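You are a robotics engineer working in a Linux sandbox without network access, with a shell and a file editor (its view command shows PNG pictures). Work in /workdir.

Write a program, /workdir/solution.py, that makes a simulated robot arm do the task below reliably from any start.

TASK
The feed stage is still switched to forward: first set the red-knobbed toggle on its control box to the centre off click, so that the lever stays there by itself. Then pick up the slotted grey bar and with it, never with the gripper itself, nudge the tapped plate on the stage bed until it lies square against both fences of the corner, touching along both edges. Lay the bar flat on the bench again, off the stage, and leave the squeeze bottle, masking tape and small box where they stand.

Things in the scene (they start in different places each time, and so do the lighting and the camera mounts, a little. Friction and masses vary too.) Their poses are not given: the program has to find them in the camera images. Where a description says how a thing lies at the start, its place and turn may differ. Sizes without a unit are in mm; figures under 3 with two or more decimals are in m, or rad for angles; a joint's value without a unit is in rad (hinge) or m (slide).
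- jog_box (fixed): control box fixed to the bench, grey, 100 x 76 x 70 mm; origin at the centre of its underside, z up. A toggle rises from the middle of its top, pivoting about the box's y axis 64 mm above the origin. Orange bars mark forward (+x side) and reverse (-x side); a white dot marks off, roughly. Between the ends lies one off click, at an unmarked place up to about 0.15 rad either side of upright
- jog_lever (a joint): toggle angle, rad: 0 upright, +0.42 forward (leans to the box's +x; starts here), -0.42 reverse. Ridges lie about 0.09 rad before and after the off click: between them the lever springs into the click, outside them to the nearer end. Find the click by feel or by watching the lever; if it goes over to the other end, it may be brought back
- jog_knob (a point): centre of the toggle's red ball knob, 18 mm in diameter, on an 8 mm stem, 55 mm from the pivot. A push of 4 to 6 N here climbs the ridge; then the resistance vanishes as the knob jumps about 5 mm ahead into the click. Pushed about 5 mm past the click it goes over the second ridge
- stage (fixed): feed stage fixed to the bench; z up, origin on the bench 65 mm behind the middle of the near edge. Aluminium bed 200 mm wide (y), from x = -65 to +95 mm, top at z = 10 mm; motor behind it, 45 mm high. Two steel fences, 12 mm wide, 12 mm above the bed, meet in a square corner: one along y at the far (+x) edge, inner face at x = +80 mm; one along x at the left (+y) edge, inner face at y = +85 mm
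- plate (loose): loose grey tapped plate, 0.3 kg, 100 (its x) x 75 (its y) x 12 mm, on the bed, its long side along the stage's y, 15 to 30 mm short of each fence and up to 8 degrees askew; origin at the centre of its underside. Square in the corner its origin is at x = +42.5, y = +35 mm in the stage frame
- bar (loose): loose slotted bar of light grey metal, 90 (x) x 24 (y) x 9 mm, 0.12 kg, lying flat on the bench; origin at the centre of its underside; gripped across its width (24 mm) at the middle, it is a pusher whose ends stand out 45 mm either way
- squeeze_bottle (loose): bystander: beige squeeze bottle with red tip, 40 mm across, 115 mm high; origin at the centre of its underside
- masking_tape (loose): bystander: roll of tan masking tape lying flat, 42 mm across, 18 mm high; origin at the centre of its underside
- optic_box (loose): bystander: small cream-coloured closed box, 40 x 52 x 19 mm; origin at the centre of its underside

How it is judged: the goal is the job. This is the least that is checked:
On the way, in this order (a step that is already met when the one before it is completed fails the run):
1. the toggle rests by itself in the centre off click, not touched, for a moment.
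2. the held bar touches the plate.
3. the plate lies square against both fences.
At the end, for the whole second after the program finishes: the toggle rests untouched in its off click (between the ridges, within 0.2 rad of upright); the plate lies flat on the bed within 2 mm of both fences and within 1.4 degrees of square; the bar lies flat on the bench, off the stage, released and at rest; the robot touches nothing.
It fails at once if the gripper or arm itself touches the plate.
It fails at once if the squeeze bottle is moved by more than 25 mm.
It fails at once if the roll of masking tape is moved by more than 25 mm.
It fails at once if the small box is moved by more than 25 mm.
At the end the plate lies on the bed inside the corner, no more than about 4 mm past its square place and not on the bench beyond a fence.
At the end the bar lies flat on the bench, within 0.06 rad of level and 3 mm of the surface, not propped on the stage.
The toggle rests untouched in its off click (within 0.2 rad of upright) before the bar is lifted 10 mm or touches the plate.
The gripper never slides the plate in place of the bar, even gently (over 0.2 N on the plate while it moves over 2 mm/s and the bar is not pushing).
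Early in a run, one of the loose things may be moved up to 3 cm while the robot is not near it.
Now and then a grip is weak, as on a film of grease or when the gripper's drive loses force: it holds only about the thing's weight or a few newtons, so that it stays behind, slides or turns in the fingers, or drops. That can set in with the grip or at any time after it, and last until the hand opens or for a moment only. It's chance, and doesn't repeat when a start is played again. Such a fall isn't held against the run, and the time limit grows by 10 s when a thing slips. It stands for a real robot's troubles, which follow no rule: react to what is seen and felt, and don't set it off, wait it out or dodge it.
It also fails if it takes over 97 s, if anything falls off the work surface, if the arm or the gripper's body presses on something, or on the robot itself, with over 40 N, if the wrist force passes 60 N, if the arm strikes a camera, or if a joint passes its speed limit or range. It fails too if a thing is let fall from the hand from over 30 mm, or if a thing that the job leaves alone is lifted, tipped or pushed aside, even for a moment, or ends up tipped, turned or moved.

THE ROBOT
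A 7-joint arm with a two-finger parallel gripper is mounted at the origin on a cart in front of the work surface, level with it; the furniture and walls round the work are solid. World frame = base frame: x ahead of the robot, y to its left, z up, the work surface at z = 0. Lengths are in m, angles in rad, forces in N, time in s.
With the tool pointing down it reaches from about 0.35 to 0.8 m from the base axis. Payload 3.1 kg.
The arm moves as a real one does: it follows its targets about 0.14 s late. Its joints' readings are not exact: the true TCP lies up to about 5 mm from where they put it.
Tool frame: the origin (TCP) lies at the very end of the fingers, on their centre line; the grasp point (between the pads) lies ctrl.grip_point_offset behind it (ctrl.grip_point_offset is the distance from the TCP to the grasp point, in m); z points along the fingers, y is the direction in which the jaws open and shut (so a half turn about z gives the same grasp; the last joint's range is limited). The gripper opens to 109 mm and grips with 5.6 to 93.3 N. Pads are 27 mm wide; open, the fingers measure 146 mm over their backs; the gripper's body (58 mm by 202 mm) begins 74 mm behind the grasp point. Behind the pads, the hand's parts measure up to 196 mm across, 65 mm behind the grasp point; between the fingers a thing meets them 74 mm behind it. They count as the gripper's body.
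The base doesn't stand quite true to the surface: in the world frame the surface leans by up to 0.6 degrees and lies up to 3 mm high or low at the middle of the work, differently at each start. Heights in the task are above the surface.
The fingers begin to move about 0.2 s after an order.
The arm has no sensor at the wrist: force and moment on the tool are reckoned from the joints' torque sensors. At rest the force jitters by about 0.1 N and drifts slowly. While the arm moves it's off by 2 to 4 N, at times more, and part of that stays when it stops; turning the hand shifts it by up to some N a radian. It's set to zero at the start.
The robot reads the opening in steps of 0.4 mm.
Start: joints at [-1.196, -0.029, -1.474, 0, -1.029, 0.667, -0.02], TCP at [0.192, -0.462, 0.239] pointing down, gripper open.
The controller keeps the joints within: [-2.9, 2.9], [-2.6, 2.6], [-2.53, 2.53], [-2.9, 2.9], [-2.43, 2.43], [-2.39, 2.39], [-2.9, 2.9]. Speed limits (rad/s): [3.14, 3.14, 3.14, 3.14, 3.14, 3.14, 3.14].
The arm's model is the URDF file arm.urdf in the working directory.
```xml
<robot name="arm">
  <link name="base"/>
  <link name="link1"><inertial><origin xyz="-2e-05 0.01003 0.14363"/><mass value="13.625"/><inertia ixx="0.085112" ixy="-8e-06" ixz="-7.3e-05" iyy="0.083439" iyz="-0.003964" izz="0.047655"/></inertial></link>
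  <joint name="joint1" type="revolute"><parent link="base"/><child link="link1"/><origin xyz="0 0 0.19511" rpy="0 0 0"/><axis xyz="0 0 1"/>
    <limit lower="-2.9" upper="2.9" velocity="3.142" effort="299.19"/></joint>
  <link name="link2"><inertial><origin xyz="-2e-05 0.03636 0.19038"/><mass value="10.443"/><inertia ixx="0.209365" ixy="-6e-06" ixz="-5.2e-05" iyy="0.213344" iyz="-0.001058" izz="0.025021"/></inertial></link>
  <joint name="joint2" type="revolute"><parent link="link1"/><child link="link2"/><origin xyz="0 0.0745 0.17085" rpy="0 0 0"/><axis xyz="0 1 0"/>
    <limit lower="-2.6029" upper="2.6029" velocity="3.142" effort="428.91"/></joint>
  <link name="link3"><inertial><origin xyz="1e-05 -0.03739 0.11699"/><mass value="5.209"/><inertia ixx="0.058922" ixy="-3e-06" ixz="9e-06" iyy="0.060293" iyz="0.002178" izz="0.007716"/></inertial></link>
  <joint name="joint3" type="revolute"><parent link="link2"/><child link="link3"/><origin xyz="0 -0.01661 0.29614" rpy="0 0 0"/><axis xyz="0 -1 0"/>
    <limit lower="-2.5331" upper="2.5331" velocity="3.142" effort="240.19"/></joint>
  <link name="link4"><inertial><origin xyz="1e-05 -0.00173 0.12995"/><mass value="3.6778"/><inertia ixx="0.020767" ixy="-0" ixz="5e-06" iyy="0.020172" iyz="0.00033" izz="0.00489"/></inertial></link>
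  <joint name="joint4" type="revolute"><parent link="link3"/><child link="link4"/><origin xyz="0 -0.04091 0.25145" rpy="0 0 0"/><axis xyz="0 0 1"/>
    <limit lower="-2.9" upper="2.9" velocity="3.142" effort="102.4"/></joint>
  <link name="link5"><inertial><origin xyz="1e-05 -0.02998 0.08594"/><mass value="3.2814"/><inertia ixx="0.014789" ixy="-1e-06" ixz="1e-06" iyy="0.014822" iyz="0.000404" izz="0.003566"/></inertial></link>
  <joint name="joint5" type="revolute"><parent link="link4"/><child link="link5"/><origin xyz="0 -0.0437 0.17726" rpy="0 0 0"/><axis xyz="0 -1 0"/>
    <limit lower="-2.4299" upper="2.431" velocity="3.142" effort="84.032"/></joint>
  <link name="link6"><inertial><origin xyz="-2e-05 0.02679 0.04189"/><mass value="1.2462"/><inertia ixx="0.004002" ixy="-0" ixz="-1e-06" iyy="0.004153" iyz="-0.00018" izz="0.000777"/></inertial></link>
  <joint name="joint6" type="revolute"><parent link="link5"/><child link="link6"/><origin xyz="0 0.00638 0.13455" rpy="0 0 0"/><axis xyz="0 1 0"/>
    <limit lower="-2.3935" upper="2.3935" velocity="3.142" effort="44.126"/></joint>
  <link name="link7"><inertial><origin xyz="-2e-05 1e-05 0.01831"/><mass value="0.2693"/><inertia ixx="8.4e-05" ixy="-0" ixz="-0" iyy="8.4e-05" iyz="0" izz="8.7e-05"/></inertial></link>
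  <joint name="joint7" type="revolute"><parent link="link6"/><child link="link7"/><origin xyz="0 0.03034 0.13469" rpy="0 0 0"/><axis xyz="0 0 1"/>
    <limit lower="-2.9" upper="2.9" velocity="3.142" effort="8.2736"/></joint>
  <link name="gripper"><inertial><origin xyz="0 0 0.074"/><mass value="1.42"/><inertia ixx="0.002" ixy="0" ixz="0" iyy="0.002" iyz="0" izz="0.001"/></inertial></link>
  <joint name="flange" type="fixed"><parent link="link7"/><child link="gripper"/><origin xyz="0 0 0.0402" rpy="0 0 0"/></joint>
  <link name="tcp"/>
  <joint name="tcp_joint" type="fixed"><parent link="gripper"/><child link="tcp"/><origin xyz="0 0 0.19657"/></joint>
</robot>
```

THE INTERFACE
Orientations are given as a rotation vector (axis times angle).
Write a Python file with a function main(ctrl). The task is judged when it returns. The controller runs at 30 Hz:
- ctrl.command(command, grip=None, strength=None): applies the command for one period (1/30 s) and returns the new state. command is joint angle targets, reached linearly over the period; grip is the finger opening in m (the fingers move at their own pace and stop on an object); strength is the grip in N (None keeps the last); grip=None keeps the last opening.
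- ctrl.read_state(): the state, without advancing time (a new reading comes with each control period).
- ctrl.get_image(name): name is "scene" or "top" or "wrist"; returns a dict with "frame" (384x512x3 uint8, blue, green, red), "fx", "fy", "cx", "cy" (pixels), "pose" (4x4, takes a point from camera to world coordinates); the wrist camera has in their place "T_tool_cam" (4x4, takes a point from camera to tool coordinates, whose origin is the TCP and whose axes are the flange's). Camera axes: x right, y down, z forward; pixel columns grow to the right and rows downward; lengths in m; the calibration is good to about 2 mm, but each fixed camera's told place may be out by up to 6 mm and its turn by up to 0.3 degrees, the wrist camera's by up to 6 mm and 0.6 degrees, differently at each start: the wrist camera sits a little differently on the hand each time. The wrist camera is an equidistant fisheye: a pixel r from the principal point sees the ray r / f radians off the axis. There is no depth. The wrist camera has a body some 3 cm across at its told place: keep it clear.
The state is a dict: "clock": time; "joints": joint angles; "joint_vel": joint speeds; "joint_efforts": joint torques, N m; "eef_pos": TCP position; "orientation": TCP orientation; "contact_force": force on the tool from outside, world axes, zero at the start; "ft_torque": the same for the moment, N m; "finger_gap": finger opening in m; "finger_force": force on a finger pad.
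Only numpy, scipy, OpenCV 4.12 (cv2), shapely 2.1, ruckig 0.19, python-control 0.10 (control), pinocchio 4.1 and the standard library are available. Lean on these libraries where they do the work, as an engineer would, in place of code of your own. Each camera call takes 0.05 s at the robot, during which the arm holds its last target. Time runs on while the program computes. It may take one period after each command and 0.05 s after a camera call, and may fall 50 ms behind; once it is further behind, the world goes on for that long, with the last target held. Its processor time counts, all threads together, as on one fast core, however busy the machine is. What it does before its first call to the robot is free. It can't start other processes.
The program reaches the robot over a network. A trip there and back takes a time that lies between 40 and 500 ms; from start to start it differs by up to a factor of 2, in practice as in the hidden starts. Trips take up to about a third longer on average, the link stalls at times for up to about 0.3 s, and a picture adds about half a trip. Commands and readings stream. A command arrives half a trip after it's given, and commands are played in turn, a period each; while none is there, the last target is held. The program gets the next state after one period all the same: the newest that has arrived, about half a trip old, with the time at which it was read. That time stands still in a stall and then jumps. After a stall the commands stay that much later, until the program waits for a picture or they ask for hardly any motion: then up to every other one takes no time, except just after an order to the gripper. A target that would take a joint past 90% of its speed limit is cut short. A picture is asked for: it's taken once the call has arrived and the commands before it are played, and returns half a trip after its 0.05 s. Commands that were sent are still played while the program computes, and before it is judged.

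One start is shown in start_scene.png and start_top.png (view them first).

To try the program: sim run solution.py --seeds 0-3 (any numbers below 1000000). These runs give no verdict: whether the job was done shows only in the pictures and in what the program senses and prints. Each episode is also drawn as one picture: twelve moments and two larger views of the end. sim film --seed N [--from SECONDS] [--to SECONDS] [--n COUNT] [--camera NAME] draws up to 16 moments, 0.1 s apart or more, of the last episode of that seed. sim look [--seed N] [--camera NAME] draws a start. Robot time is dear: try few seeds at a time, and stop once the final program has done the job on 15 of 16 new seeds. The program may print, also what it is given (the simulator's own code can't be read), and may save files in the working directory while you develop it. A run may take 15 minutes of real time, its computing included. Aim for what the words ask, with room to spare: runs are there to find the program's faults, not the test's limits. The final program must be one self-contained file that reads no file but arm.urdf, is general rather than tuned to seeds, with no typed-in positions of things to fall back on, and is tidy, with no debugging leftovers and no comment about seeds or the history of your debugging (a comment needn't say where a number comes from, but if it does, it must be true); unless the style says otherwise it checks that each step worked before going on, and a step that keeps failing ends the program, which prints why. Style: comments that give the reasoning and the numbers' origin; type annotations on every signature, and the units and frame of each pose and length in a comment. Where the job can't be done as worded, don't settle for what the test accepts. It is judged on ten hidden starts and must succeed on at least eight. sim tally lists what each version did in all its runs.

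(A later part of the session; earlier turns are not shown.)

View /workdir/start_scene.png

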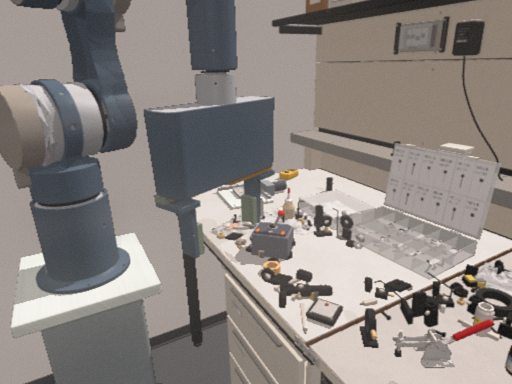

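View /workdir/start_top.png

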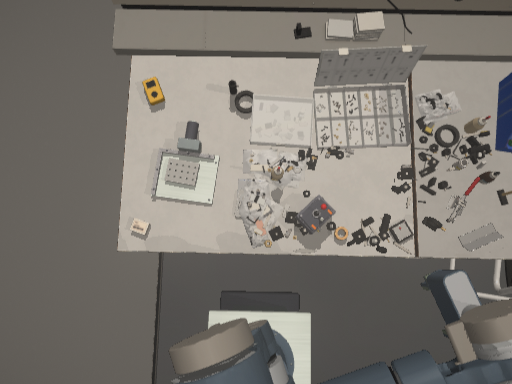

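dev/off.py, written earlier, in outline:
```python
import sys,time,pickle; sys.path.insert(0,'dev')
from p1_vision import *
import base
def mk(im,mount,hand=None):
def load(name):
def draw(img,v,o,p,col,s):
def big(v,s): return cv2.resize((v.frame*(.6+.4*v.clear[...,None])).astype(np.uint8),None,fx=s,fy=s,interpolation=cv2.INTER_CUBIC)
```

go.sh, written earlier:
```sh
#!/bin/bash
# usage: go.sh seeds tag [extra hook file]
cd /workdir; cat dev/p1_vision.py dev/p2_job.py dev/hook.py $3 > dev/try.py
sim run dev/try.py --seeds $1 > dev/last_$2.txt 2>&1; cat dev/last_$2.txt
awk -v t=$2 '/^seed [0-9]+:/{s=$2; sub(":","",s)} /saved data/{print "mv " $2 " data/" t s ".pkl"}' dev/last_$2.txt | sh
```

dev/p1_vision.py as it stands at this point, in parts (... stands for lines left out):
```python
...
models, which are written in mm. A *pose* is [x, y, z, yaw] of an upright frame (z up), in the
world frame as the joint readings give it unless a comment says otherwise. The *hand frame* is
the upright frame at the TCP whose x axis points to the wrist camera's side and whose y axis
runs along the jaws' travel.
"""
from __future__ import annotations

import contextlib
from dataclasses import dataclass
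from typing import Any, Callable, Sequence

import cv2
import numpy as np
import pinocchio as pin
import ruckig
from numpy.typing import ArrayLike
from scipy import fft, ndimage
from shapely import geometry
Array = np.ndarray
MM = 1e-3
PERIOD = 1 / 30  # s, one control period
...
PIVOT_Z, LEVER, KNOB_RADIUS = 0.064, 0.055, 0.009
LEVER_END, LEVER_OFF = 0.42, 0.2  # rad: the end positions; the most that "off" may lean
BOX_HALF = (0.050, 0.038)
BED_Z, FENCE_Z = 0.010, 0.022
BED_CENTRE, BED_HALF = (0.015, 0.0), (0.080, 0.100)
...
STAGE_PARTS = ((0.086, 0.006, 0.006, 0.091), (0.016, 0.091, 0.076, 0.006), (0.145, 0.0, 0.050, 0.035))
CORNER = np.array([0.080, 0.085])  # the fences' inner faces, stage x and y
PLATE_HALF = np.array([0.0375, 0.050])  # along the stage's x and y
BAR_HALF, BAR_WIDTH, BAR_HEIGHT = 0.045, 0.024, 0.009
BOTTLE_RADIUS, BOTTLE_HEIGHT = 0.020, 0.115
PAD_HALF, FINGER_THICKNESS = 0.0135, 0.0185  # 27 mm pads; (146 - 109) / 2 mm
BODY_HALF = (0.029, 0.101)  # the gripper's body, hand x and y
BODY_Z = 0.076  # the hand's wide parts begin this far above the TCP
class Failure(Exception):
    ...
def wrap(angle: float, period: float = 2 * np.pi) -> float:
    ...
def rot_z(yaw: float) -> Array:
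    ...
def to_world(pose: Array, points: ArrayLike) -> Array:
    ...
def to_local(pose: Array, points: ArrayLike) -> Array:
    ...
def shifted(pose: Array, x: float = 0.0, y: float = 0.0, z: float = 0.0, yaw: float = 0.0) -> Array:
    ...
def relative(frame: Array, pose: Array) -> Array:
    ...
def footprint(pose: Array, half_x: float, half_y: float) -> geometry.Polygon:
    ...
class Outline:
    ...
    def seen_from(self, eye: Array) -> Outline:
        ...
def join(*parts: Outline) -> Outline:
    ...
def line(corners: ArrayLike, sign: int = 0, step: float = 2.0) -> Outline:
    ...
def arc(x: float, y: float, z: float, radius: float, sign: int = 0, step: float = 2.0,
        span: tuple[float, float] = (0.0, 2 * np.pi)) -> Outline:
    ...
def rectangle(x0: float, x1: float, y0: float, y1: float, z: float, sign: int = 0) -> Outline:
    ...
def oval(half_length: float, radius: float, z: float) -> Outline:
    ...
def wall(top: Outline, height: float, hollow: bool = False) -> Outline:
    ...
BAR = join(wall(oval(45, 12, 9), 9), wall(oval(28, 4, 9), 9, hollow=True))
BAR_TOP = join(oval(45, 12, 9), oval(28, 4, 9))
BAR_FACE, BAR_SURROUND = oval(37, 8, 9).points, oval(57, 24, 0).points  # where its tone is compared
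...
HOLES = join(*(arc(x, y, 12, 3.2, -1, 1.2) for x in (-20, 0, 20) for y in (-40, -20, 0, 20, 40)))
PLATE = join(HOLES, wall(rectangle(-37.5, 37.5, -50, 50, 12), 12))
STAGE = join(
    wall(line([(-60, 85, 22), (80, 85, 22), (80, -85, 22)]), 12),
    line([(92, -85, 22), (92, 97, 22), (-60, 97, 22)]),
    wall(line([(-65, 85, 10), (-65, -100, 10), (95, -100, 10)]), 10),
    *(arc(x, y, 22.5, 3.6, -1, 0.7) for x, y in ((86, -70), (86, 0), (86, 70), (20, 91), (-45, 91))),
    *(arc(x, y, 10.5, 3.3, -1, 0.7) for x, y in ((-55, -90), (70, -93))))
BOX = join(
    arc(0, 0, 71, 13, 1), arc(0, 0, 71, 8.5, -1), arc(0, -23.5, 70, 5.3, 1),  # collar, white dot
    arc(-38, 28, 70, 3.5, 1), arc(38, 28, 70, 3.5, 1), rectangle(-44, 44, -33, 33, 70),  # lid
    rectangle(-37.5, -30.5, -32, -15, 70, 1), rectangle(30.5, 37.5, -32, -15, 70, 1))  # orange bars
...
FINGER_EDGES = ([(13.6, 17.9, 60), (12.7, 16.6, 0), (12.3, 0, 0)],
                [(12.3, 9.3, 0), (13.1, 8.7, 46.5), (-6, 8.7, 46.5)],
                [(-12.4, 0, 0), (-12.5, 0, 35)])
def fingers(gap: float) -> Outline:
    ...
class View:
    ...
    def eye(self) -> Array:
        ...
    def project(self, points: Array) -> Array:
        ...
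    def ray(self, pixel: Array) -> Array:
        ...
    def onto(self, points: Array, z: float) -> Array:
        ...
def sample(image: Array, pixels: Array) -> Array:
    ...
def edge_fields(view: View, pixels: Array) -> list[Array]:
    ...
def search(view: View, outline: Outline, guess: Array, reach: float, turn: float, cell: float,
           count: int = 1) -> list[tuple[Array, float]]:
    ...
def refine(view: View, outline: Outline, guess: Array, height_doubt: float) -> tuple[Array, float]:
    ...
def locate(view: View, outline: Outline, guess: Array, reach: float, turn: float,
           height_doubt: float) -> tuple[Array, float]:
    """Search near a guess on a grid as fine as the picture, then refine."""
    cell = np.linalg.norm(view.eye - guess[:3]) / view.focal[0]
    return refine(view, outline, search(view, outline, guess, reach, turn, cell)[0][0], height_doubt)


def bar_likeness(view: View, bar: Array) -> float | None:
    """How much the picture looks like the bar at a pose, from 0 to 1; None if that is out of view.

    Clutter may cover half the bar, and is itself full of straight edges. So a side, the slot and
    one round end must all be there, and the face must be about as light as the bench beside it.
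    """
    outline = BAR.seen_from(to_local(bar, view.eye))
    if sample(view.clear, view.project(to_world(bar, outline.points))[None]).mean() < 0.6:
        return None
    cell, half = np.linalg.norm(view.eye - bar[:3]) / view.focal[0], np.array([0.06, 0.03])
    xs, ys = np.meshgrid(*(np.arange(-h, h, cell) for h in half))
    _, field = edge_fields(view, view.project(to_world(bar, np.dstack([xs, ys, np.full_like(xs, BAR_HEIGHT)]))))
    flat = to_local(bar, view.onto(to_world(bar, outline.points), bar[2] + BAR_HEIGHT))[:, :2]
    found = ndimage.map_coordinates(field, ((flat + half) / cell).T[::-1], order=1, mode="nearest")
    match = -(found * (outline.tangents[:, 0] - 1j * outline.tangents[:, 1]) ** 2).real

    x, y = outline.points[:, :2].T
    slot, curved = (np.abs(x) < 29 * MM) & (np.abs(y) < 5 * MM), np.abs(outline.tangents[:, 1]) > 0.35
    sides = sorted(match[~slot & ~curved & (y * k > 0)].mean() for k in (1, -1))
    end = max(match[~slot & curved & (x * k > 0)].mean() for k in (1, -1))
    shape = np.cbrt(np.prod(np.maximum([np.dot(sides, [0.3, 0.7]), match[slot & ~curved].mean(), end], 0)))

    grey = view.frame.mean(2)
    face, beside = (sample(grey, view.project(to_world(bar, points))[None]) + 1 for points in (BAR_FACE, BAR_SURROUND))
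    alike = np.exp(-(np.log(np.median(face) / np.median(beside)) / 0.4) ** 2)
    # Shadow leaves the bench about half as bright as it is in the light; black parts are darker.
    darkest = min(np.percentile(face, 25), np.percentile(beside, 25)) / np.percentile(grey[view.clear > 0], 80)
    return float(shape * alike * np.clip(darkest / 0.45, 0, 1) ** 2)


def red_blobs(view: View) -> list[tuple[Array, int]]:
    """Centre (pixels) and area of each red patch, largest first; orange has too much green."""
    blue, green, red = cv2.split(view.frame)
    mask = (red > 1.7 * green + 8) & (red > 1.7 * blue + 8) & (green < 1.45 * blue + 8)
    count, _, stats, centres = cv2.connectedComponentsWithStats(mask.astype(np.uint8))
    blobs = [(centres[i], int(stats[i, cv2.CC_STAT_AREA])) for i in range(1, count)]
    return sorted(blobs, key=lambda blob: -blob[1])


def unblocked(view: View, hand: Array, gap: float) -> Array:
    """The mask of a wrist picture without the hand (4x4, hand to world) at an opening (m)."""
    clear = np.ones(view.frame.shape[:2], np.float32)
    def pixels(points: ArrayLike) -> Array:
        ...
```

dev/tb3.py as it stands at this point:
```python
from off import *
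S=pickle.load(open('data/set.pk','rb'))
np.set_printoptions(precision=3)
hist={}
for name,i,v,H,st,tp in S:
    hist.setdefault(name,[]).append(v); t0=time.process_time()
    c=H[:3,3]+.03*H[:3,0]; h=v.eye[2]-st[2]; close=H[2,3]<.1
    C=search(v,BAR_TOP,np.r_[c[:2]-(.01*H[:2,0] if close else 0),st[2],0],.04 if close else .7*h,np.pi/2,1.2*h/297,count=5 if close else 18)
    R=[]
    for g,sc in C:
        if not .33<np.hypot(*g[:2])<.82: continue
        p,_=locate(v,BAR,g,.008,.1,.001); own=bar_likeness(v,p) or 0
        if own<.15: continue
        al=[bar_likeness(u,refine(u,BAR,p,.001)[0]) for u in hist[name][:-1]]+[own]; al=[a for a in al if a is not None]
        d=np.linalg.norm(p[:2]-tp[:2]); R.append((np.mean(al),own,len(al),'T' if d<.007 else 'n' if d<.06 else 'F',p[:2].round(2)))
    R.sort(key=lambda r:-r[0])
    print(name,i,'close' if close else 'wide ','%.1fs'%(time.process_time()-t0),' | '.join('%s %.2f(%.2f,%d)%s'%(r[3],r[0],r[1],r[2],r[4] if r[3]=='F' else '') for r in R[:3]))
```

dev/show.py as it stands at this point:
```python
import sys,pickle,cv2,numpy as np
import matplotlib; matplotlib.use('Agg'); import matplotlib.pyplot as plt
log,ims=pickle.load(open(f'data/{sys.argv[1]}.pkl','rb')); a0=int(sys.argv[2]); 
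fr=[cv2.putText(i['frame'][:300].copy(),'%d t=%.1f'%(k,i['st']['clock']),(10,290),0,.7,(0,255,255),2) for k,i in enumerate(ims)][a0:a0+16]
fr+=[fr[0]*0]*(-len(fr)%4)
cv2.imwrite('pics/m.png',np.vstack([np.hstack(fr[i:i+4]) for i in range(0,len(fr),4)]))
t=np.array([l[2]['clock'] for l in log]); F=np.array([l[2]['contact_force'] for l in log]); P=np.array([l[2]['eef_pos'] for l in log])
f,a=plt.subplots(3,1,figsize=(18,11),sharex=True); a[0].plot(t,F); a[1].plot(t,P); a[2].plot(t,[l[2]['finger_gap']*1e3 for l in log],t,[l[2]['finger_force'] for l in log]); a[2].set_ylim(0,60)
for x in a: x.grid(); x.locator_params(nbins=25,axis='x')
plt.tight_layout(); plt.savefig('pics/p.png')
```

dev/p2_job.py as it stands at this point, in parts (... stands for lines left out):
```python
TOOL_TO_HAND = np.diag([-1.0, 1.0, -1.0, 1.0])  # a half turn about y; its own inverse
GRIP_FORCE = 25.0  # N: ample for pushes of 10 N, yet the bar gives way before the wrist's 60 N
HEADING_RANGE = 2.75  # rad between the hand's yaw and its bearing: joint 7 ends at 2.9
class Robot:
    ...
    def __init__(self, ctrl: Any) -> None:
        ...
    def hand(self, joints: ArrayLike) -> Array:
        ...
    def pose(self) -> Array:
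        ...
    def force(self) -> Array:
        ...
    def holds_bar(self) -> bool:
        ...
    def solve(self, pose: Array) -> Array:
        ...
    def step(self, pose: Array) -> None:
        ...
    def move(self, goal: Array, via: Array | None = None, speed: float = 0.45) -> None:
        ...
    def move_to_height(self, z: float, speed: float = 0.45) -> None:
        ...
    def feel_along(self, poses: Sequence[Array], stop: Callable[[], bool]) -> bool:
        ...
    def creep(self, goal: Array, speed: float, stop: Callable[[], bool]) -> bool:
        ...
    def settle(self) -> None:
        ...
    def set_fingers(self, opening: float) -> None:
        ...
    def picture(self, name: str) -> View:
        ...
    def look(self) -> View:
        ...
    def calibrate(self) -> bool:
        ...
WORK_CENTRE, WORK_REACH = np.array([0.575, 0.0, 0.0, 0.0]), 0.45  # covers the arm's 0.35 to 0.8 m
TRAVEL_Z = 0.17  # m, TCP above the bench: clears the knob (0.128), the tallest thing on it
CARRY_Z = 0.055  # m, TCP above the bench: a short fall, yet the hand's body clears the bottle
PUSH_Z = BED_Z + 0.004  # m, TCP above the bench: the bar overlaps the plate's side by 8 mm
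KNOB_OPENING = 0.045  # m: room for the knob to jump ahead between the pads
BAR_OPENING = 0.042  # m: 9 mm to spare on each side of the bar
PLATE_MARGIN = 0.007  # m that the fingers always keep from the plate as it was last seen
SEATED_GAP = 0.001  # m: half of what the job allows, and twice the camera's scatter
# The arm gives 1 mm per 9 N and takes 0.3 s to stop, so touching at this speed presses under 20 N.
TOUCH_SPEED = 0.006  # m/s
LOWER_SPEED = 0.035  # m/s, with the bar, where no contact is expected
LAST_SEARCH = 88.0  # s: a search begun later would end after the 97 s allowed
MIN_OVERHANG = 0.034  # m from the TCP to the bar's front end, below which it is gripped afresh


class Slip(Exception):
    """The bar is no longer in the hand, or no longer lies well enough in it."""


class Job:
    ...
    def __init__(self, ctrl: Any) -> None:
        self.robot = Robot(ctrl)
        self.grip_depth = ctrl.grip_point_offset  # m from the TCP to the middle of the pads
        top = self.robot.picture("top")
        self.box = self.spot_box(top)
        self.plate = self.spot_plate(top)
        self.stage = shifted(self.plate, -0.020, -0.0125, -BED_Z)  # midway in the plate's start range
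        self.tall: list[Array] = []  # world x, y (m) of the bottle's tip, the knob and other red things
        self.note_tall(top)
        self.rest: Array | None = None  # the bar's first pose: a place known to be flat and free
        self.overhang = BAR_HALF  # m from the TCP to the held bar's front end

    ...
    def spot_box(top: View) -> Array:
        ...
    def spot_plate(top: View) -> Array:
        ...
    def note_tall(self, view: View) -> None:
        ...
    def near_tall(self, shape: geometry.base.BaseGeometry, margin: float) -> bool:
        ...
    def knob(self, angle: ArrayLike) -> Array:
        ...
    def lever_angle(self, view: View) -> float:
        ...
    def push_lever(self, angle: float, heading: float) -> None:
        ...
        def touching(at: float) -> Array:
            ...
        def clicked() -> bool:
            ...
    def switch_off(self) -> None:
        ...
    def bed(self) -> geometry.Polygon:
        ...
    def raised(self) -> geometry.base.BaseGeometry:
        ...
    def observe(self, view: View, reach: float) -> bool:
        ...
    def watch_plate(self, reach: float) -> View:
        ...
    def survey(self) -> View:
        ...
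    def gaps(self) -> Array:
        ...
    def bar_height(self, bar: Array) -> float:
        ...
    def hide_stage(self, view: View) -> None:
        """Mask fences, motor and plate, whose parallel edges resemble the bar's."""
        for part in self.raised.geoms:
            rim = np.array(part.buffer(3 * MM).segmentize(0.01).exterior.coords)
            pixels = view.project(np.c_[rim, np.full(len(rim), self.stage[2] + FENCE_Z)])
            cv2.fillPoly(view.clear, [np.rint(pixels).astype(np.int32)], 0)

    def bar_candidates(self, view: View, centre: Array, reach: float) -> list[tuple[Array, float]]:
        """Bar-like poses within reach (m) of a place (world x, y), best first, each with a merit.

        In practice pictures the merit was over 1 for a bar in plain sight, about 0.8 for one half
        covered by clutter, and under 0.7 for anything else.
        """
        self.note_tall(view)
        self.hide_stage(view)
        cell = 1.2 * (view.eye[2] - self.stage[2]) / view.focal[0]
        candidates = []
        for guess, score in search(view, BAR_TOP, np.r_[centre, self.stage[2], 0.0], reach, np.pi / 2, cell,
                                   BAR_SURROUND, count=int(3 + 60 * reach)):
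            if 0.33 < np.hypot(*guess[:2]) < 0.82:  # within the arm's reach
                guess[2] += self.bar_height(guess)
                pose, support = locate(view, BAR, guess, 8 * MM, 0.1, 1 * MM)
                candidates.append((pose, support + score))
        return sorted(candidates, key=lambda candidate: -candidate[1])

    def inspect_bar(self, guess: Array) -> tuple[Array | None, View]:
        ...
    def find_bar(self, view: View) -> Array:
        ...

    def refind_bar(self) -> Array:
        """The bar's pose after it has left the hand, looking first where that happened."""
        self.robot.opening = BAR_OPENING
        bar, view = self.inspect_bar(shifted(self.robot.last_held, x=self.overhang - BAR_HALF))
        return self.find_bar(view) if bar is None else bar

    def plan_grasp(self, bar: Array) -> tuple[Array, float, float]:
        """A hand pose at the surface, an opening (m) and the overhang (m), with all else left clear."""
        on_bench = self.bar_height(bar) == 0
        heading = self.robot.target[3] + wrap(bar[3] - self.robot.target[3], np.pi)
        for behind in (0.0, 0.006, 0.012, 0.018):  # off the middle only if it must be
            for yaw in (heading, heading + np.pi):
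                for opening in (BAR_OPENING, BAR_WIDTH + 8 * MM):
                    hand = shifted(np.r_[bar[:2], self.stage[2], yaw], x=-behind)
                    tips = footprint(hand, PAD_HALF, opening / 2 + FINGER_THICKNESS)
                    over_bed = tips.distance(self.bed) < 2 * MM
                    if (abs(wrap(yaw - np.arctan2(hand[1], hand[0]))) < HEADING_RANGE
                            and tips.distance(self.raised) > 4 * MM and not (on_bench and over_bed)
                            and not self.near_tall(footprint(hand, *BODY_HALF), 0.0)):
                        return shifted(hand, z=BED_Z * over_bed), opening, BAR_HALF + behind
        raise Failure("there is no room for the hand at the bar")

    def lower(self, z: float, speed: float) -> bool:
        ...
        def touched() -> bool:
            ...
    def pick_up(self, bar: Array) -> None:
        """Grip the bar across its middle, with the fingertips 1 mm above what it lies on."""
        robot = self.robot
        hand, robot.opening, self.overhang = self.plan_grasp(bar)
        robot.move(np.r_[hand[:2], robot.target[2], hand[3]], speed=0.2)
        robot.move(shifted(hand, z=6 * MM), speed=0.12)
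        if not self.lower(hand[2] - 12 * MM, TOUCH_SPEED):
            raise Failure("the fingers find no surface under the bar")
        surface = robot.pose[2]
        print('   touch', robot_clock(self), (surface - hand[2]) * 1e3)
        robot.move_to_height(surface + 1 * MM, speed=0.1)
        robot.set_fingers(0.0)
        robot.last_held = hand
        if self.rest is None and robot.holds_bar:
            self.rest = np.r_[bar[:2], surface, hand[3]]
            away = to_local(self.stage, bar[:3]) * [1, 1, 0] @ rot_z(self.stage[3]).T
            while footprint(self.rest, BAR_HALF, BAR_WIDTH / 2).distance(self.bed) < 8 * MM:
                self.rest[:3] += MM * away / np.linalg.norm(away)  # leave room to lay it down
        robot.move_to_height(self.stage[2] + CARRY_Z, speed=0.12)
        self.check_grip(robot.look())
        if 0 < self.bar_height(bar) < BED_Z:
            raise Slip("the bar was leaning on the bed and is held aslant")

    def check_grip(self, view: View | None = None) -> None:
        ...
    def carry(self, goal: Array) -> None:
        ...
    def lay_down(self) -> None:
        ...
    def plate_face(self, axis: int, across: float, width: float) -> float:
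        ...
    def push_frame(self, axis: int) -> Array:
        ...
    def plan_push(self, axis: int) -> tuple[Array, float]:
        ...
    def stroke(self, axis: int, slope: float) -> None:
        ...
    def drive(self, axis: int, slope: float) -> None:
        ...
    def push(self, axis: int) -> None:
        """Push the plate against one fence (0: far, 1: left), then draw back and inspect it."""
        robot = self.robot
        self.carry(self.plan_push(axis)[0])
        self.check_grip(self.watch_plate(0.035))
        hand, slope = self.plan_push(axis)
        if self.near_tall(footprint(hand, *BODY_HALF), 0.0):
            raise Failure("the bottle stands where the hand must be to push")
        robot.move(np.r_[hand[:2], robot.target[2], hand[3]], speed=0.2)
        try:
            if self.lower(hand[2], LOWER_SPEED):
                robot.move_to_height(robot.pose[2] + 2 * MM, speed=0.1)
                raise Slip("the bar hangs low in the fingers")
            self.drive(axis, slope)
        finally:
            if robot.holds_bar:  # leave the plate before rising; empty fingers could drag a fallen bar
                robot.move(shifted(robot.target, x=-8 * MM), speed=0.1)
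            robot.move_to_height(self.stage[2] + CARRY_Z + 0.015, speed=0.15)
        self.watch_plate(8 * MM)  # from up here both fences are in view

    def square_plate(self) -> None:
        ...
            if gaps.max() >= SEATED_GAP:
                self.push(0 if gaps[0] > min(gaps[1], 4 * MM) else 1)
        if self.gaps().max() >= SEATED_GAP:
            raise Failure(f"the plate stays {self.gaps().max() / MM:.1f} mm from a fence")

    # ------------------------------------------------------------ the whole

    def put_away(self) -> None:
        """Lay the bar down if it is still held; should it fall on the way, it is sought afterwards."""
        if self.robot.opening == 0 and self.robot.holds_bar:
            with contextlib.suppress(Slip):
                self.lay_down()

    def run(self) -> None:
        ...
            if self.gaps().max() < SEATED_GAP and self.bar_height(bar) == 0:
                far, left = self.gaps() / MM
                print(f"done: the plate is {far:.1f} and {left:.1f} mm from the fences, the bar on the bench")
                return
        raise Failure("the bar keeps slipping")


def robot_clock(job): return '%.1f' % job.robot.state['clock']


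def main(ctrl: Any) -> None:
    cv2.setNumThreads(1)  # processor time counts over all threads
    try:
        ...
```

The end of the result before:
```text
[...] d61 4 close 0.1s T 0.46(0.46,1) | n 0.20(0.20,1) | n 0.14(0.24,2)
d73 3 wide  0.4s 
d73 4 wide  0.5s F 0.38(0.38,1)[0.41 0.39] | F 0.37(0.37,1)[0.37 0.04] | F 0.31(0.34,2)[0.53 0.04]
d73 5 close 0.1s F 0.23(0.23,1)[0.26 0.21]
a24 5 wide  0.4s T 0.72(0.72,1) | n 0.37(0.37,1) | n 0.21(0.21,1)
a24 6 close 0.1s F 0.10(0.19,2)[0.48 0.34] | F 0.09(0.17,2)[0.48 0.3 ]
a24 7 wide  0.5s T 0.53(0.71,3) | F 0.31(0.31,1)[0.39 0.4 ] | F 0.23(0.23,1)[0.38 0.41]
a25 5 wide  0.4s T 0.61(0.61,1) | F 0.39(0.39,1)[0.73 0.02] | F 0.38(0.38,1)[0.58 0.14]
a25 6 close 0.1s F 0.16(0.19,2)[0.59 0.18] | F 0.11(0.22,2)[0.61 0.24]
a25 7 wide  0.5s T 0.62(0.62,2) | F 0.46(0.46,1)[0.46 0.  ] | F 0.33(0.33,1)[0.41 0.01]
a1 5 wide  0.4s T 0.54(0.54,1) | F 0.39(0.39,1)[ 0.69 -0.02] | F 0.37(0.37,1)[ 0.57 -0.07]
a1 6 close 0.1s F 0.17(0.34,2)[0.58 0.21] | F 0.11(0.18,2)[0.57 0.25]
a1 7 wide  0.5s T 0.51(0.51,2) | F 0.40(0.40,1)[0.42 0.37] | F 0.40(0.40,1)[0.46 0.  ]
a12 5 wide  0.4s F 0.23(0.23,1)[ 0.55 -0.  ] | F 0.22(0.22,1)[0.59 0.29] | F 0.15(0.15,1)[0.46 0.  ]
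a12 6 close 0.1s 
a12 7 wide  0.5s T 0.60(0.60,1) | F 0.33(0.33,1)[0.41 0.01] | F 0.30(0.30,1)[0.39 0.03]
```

```bash
cd /workdir; python - <<'E'
def rep(a,b):
    global s
    assert s.count(a)==1,a
    s=s.replace(a,b)
def between(a,b,new):
    global s
    i=s.index(a); j=s.index(b,i); s=s[:i]+new+s[j:]
s=open('dev/p1_vision.py').read()
between("def bar_likeness(","def red_blobs(",'''def bar_likeness(view: View, bar: Array) -> float | None:
    """How much the picture looks like the bar at a pose, from 0 to 1; None if that is out of view.

    Clutter may cover half the bar, and is itself full of straight edges. So a side, the slot and
    one round end must all be there, with bare bench of about the bar's own tone along some of it.
    """
    cell, half = np.linalg.norm(view.eye - bar[:3]) / view.focal[0], np.array([0.07, 0.035])
    xs, ys = np.meshgrid(*(np.arange(-h, h, cell) for h in half))
    pixels = view.project(to_world(bar, np.dstack([xs, ys, np.full_like(xs, BAR_HEIGHT)])))
    clear, grey, field = sample(view.clear, pixels), sample(view.frame, pixels).mean(2), edge_fields(view, pixels)[1]

    def read(patch: Array, points: Array) -> Array:
        """The values of a rectified patch at points (m, in the bar's frame)."""
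        flat = to_local(bar, view.onto(to_world(bar, points), bar[2] + BAR_HEIGHT))[:, :2]
        return ndimage.map_coordinates(patch, ((flat + half) / cell).T[::-1], order=1, mode="nearest")

    outline = BAR.seen_from(to_local(bar, view.eye))
    face, surround = (points[read(clear, points) > 0.99] for points in (BAR_FACE, BAR_SURROUND))
    if len(face) < 0.6 * len(BAR_FACE) or len(surround) < 0.3 * len(BAR_SURROUND):
        return None
    match = -(read(field, outline.points) * (outline.tangents[:, 0] - 1j * outline.tangents[:, 1]) ** 2).real
    x, y = outline.points[:, :2].T
    slot, curved = (np.abs(x) < 29 * MM) & (np.abs(y) < 5 * MM), np.abs(outline.tangents[:, 1]) > 0.35
    sides = sorted(match[~slot & ~curved & (y * k > 0)].mean() for k in (1, -1))
    end = max(match[~slot & curved & (x * k > 0)].mean() for k in (1, -1))
    shape = np.cbrt(np.prod(np.maximum([np.dot(sides, [0.3, 0.7]), match[slot & ~curved].mean(), end], 0)))

    tones = read(grey, face) + 1, read(grey, surround) + 1
    alike = np.exp(-(np.log(np.median(tones[0]) / np.median(tones[1])) / 0.4) ** 2)
    # Shadow leaves the bench about half as bright as it is in the light; black parts are darker.
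    darkest = min(np.percentile(tone, 25) for tone in tones) / np.percentile(view.frame[view.clear > 0], 80)
    busy = np.percentile(read(ndimage.gaussian_filter(np.abs(field), 3 * MM / cell), surround), 30)
    global DBG; DBG = (shape, alike, darkest, busy)
    return float(shape * alike * np.clip(darkest / 0.45, 0, 1) ** 2)


''')
open('dev/p1_vision.py','w').write(s)
E
cat > dev/tb4.py <<'E'
from off import *
import p1_vision as P, matplotlib; matplotlib.use('Agg'); import matplotlib.pyplot as plt
S=pickle.load(open('data/set.pk','rb')); R=[]
for name,i,v,H,st,tp in S:
    c=H[:3,3]+.03*H[:3,0]; h=v.eye[2]-st[2]
    for g,sc in search(v,BAR_TOP,np.r_[c[:2],st[2],0],.7*h,np.pi/2,1.2*h/297,count=18):
        p,_=locate(v,BAR,g,.008,.1,.001); own=bar_likeness(v,p) or 0; d=np.linalg.norm(p[:2]-tp[:2])
        if own>.15: R.append((own,*P.DBG,0 if d<.007 else 1 if d<.06 else 2))
R=np.array(R); f,a=plt.subplots(1,3,figsize=(18,6))
for ax,k,n in zip(a,(4,2,3),('busy','alike','darkest')):
    for c,col in ((2,'r.'),(1,'y.'),(0,'go')): ax.plot(R[R[:,5]==c,k],R[R[:,5]==c,0],col); ax.set_xlabel(n); ax.grid(True)
plt.tight_layout(); plt.savefig('pics/p.png')
E
python dev/tb4.py
```

View /workdir/pics/p.png

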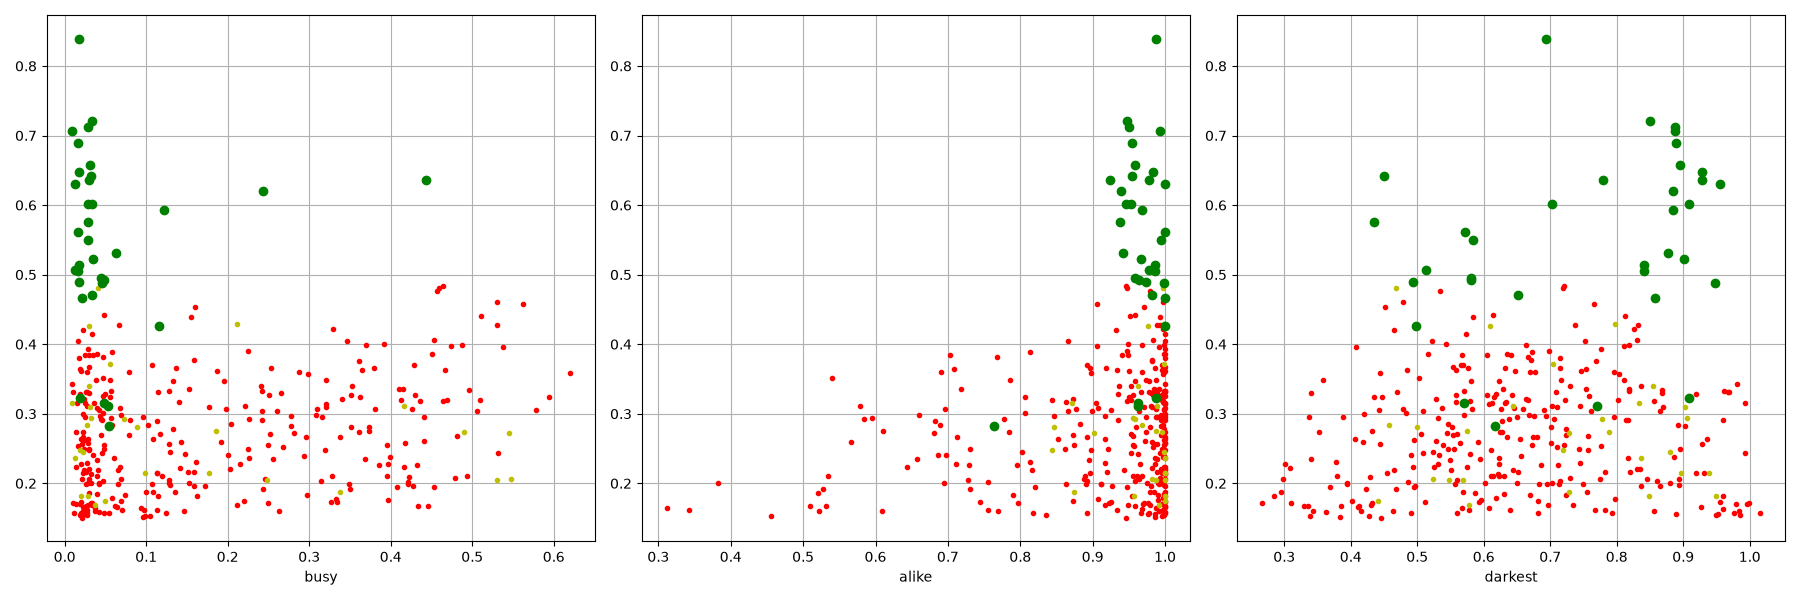

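```bash
cd /workdir; python - <<'E'
def rep(a,b):
    global s
    assert s.count(a)==1,a
    s=s.replace(a,b)
def between(a,b,new):
    global s
    i=s.index(a); j=s.index(b,i); s=s[:i]+new+s[j:]
s=open('dev/p1_vision.py').read()
rep("    global DBG; DBG = (shape, alike, darkest, busy)\n","")
rep("np.clip(darkest / 0.45, 0, 1) ** 2)","min(darkest / 0.42, 1) ** 2 * (1 - 0.6 * busy))")
open('dev/p1_vision.py','w').write(s)
s=open('dev/p2_job.py').read()
between("    def bar_candidates(","    def plan_grasp(",'''    def seek_bar(self, view: View, centre: Array, reach: float) -> None:
        """Add a picture to the evidence, and its bar-like poses within reach (m) of world x, y."""
        self.note_tall(view)
        self.hide_stage(view)
        self.views.append(view)
        cell = 1.2 * (view.eye[2] - self.stage[2]) / view.focal[0]
        for guess, _ in search(view, BAR_TOP, np.r_[centre, self.stage[2], 0.0], reach, np.pi / 2, cell,
                               count=int(3 + 60 * reach)):
            if 0.33 < np.hypot(*guess[:2]) < 0.82:  # within the arm's reach
                guess[2] += self.bar_height(guess)
                pose, _ = locate(view, BAR, guess, 8 * MM, 0.1, 1 * MM)
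                if (bar_likeness(view, pose) or 0.0) > 0.22:
                    self.candidates.append(pose)

    def best_bar(self, candidates: list[Array]) -> tuple[Array | None, float]:
        """The candidate that all pictures agree on best, and its merit (a likeness)."""
        best, best_merit = None, 0.0
        for pose in candidates:
            rated = [bar_likeness(view, refine(view, BAR, pose, 1 * MM)[0]) for view in self.views]
            # The newest picture alone may decide, since the bar can have been moved meanwhile.
            merit = max(np.mean([r for r in rated if r is not None] or [0.0]), (rated[-1] or 0.0) - 0.12)
            refuted = any(np.linalg.norm(pose[:2] - place) < 0.02 for place in self.refuted)
            if merit > best_merit and (merit > BAR_PLAIN or not refuted):
                best, best_merit = pose, merit
        return best, best_merit

    def inspect_bar(self, guess: Array, needed: float) -> Array | None:
        """Hover with a supposed bar just ahead of the fingers; its pose, if it has the needed merit."""
        robot = self.robot
        heading = self.stage[3] + np.pi / 4  # of the bar's two ends, the one nearer to both pushes
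        heading += wrap(guess[3] - heading, np.pi)
        hand = shifted(np.r_[guess[:2], self.stage[2] + CARRY_Z, heading], x=-0.02)
        if self.near_tall(geometry.MultiPoint([robot.target[:2], hand[:2]]).convex_hull, 0.055):
            robot.move_to_height(self.stage[2] + TRAVEL_Z)
            robot.move(np.r_[hand[:2], robot.target[2], heading])
            if self.near_tall(footprint(hand, PAD_HALF, 0.04), 0.015):
                hand[2] = robot.target[2]
        robot.move(hand, speed=0.3)
        known = len(self.candidates)
        self.seek_bar(robot.look(), guess[:2], 0.04)
        bar, merit = self.best_bar(self.candidates[known:])
        print('   close', robot_clock(self), bar, '%.2f' % merit)
        return bar if merit > needed else None

    def find_bar(self, view: View) -> Array:
        """Search a picture, then the bench from the stage outward; confirm the bar from close by."""
        robot = self.robot
        front = np.maximum(to_world(self.stage, [-0.19, -0.03, 0])[:2], [0.36, -np.inf])
        tiles = [np.array([x, y]) for x in (0.40, 0.60) for y in (-0.3, 0.0, 0.3)]  # the arm's reach
        for place in [None, front] + sorted(tiles, key=lambda tile: np.linalg.norm(tile - front)):
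            if robot.state["clock"] > LAST_SEARCH:
                break
            if place is not None:
                robot.move_to_height(self.stage[2] + TRAVEL_Z)
                robot.move(np.r_[place, robot.target[2], 0.0])
                view = robot.look()
            centre = to_world(robot.target, [0.03, 0, 0])[:2]  # the middle of what the hand leaves in view
            self.seek_bar(view, centre, 0.7 * (view.eye[2] - self.stage[2]))
            guess, merit = self.best_bar(self.candidates)
            print('   cand', robot_clock(self), guess, '%.2f' % merit)
            if merit > (BAR_PLAIN if place is None else BAR_LIKELY):  # a doubtful one waits for more
                bar = self.inspect_bar(guess, BAR_LIKELY)
                if bar is not None:
                    return bar
                self.refuted.append(guess[:2])
        raise Failure("the bar is nowhere to be seen")

    def refind_bar(self, laid: bool) -> Array:
        """The bar's pose after it has been laid down or lost, looking first where it left the hand."""
        self.robot.opening = BAR_OPENING
        guess = shifted(self.robot.last_held, x=self.overhang - BAR_HALF)
        bar = self.inspect_bar(guess, BAR_FAINT if laid else BAR_PLAIN)
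        return self.find_bar(self.views.pop()) if bar is None else bar

''')
rep("""        self.overhang = BAR_HALF  # m from""","""        self.views: list[View] = []  # wrist pictures since the bar was last gripped
        self.candidates: list[Array] = []  # bar-like poses in them
        self.refuted: list[Array] = []  # world x, y (m) of those that proved to be something else
        self.overhang = BAR_HALF  # m from""")
rep("MIN_OVERHANG = 0.034","""# Likeness in practice pictures: a bar in plain sight about 0.6, one half under clutter 0.3 to 0.5,
# other things up to 0.45 in a single picture and less on average.
BAR_PLAIN, BAR_LIKELY, BAR_FAINT = 0.47, 0.34, 0.22
MIN_OVERHANG = 0.034""")
rep("""        if self.rest is None and robot.holds_bar:
""","""        if robot.holds_bar:
            self.views, self.candidates = [], []
        else:
            self.refuted.append(bar[:2])
        if self.rest is None and robot.holds_bar:
""")
between("    def put_away(","def robot_clock",'''    def put_away(self) -> bool:
        """Lay the bar down if it is still held; returns False if it was lost before or on the way."""
        if not self.robot.holds_bar:
            return False
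        try:
            self.lay_down()
        except Slip as slip:
            print(f"{slip}: it fell on its way back")
            return False
        return True

    def run(self) -> None:
        self.switch_off()
        bar = self.find_bar(self.survey())
        for _ in range(5):
            try:
                self.pick_up(bar)
                self.square_plate()
            except Slip as slip:
                print(f"{slip}: it will be gripped afresh")
            finally:  # even a failure does not leave the bar in the hand
                laid = self.put_away()
            bar = self.refind_bar(laid)
            if self.gaps().max() < SEATED_GAP and self.bar_height(bar) == 0:
                far, left = self.gaps() / MM
                print(f"done: the plate is {far:.1f} and {left:.1f} mm from the fences, the bar on the bench")
                return
        raise Failure("the bar keeps slipping")


''')
open('dev/p2_job.py','w').write(s)
s=open('dev/p1_vision.py').read()
rep("import contextlib\n","")
open('dev/p1_vision.py','w').write(s)
E
dev/go.sh 37,43,73 e | grep -v -e "obs" -e held -e "  gaps"; python - <<'E'
import pickle,cv2,numpy as np
log,ims=pickle.load(open('/workdir/data/e73.pkl','rb'))
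fr=[cv2.resize(i['frame'][:300],None,fx=1.8,fy=1.8,interpolation=cv2.INTER_CUBIC) for i in ims[4:10]]; fr+=[fr[0]*0]*(6-len(fr))
cv2.imwrite('/workdir/pics/m.png',np.vstack([np.hstack(fr[i:i+2]) for i in (0,2,4)]))
E
```

View /workdir/pics/m.png

```text
seed 37: ran (49.54 s, 2.17 s of it while the program computed)
  peaks (forces smoothed over 0.04 s; joint_speed as a share of its limit): {'wrist_N': 20.41, 'joint_speed': 0.55}
  printed:
    toggle off at -0.08 rad
       cand 11.9 [ 0.413   0.0437 -0.0019  0.5531] 0.31
       cand 14.1 [ 0.413   0.0437 -0.0019  0.5531] 0.39
       close 16.5 [ 0.4141  0.0477 -0.0018  0.4666] 0.42
       touch 19.4 2.713998524639825
       stroke 0 [ 5.9906 21.4145] overhang 46.0
       stroke 0 [ 0.2239 21.1266] overhang 46.0
       stroke 1 [ 0.3937 -0.0224] overhang 46.1
       close 48.0 [ 0.4135  0.0475 -0.0023  0.4631] 0.33
    done: the plate is 0.5 and 0.0 mm from the fences, the bar on the bench
    saved data/run_6762586918.pkl
seed 43: ran (55.25 s, 2.55 s of it while the program computed)
  peaks (forces smoothed over 0.04 s; joint_speed as a share of its limit): {'wrist_N': 11.72, 'joint_speed': 0.55}
  printed:
    toggle off at -0.03 rad
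       cand 11.1 [ 0.5304  0.1416  0.0106 -1.204 ] 0.39
       cand 13.7 [ 0.4347  0.0779  0.0039 -1.0531] 0.47
       close 16.7 [ 0.4337  0.0801  0.0043 -1.0254] 0.44
       touch 20.2 -0.5495358354455958
       stroke 0 [ 0.1421 25.7547] overhang 45.5
       stroke 1 [0.3285 0.9155] overhang 45.7
       stroke 1 [0.3477 0.1758] overhang 45.6
       close 53.7 [ 0.4338  0.0791  0.0042 -1.0517] 0.39
    done: the plate is 0.4 and 0.2 mm from the fences, the bar on the bench
    saved data/run_6767321081.pkl
seed 73: ran (47.11 s, 12.76 s of it while the program computed)
  peaks (forces smoothed over 0.04 s; joint_speed as a share of its limit): {'wrist_N': 5.96, 'joint_speed': 0.48}
  printed:
    toggle off at +0.09 rad
       cand 12.0 [0.4354 0.0927 0.0017 0.8519] 0.30
       cand 14.4 [0.4081 0.3862 0.0022 0.8521] 0.37
       close 16.8 [0.3742 0.374  0.0018 0.9319] 0.15
       cand 19.5 [0.5286 0.0374 0.0017 0.9151] 0.27
       cand 22.3 [0.3717 0.046  0.002  0.5588] 0.25
       cand 25.5 [ 0.533   0.243   0.0121 -1.3831] 0.30
       cand 28.9 [ 0.7175 -0.1763  0.0014 -0.0738] 0.38
       close 33.8 [ 0.7393 -0.1745  0.0019 -0.0202] 0.26
       cand 36.9 [ 0.5449 -0.2357  0.0025  0.9402] 0.29
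       cand 41.2 [ 0.5751 -0.2427  0.0023 -0.5894] 0.39
       close 45.6 [ 0.5627 -0.2323  0.0022 -0.6376] 0.17
    stopped: the bar is nowhere to be seen
    saved data/run_6767409995.pkl
seed 37 drawn, picture: /workdir/pics/film_22_37.png
seed 43 drawn, picture: /workdir/pics/film_22_43.png
seed 73 drawn, picture: /workdir/pics/film_22_73.png
3 run
```

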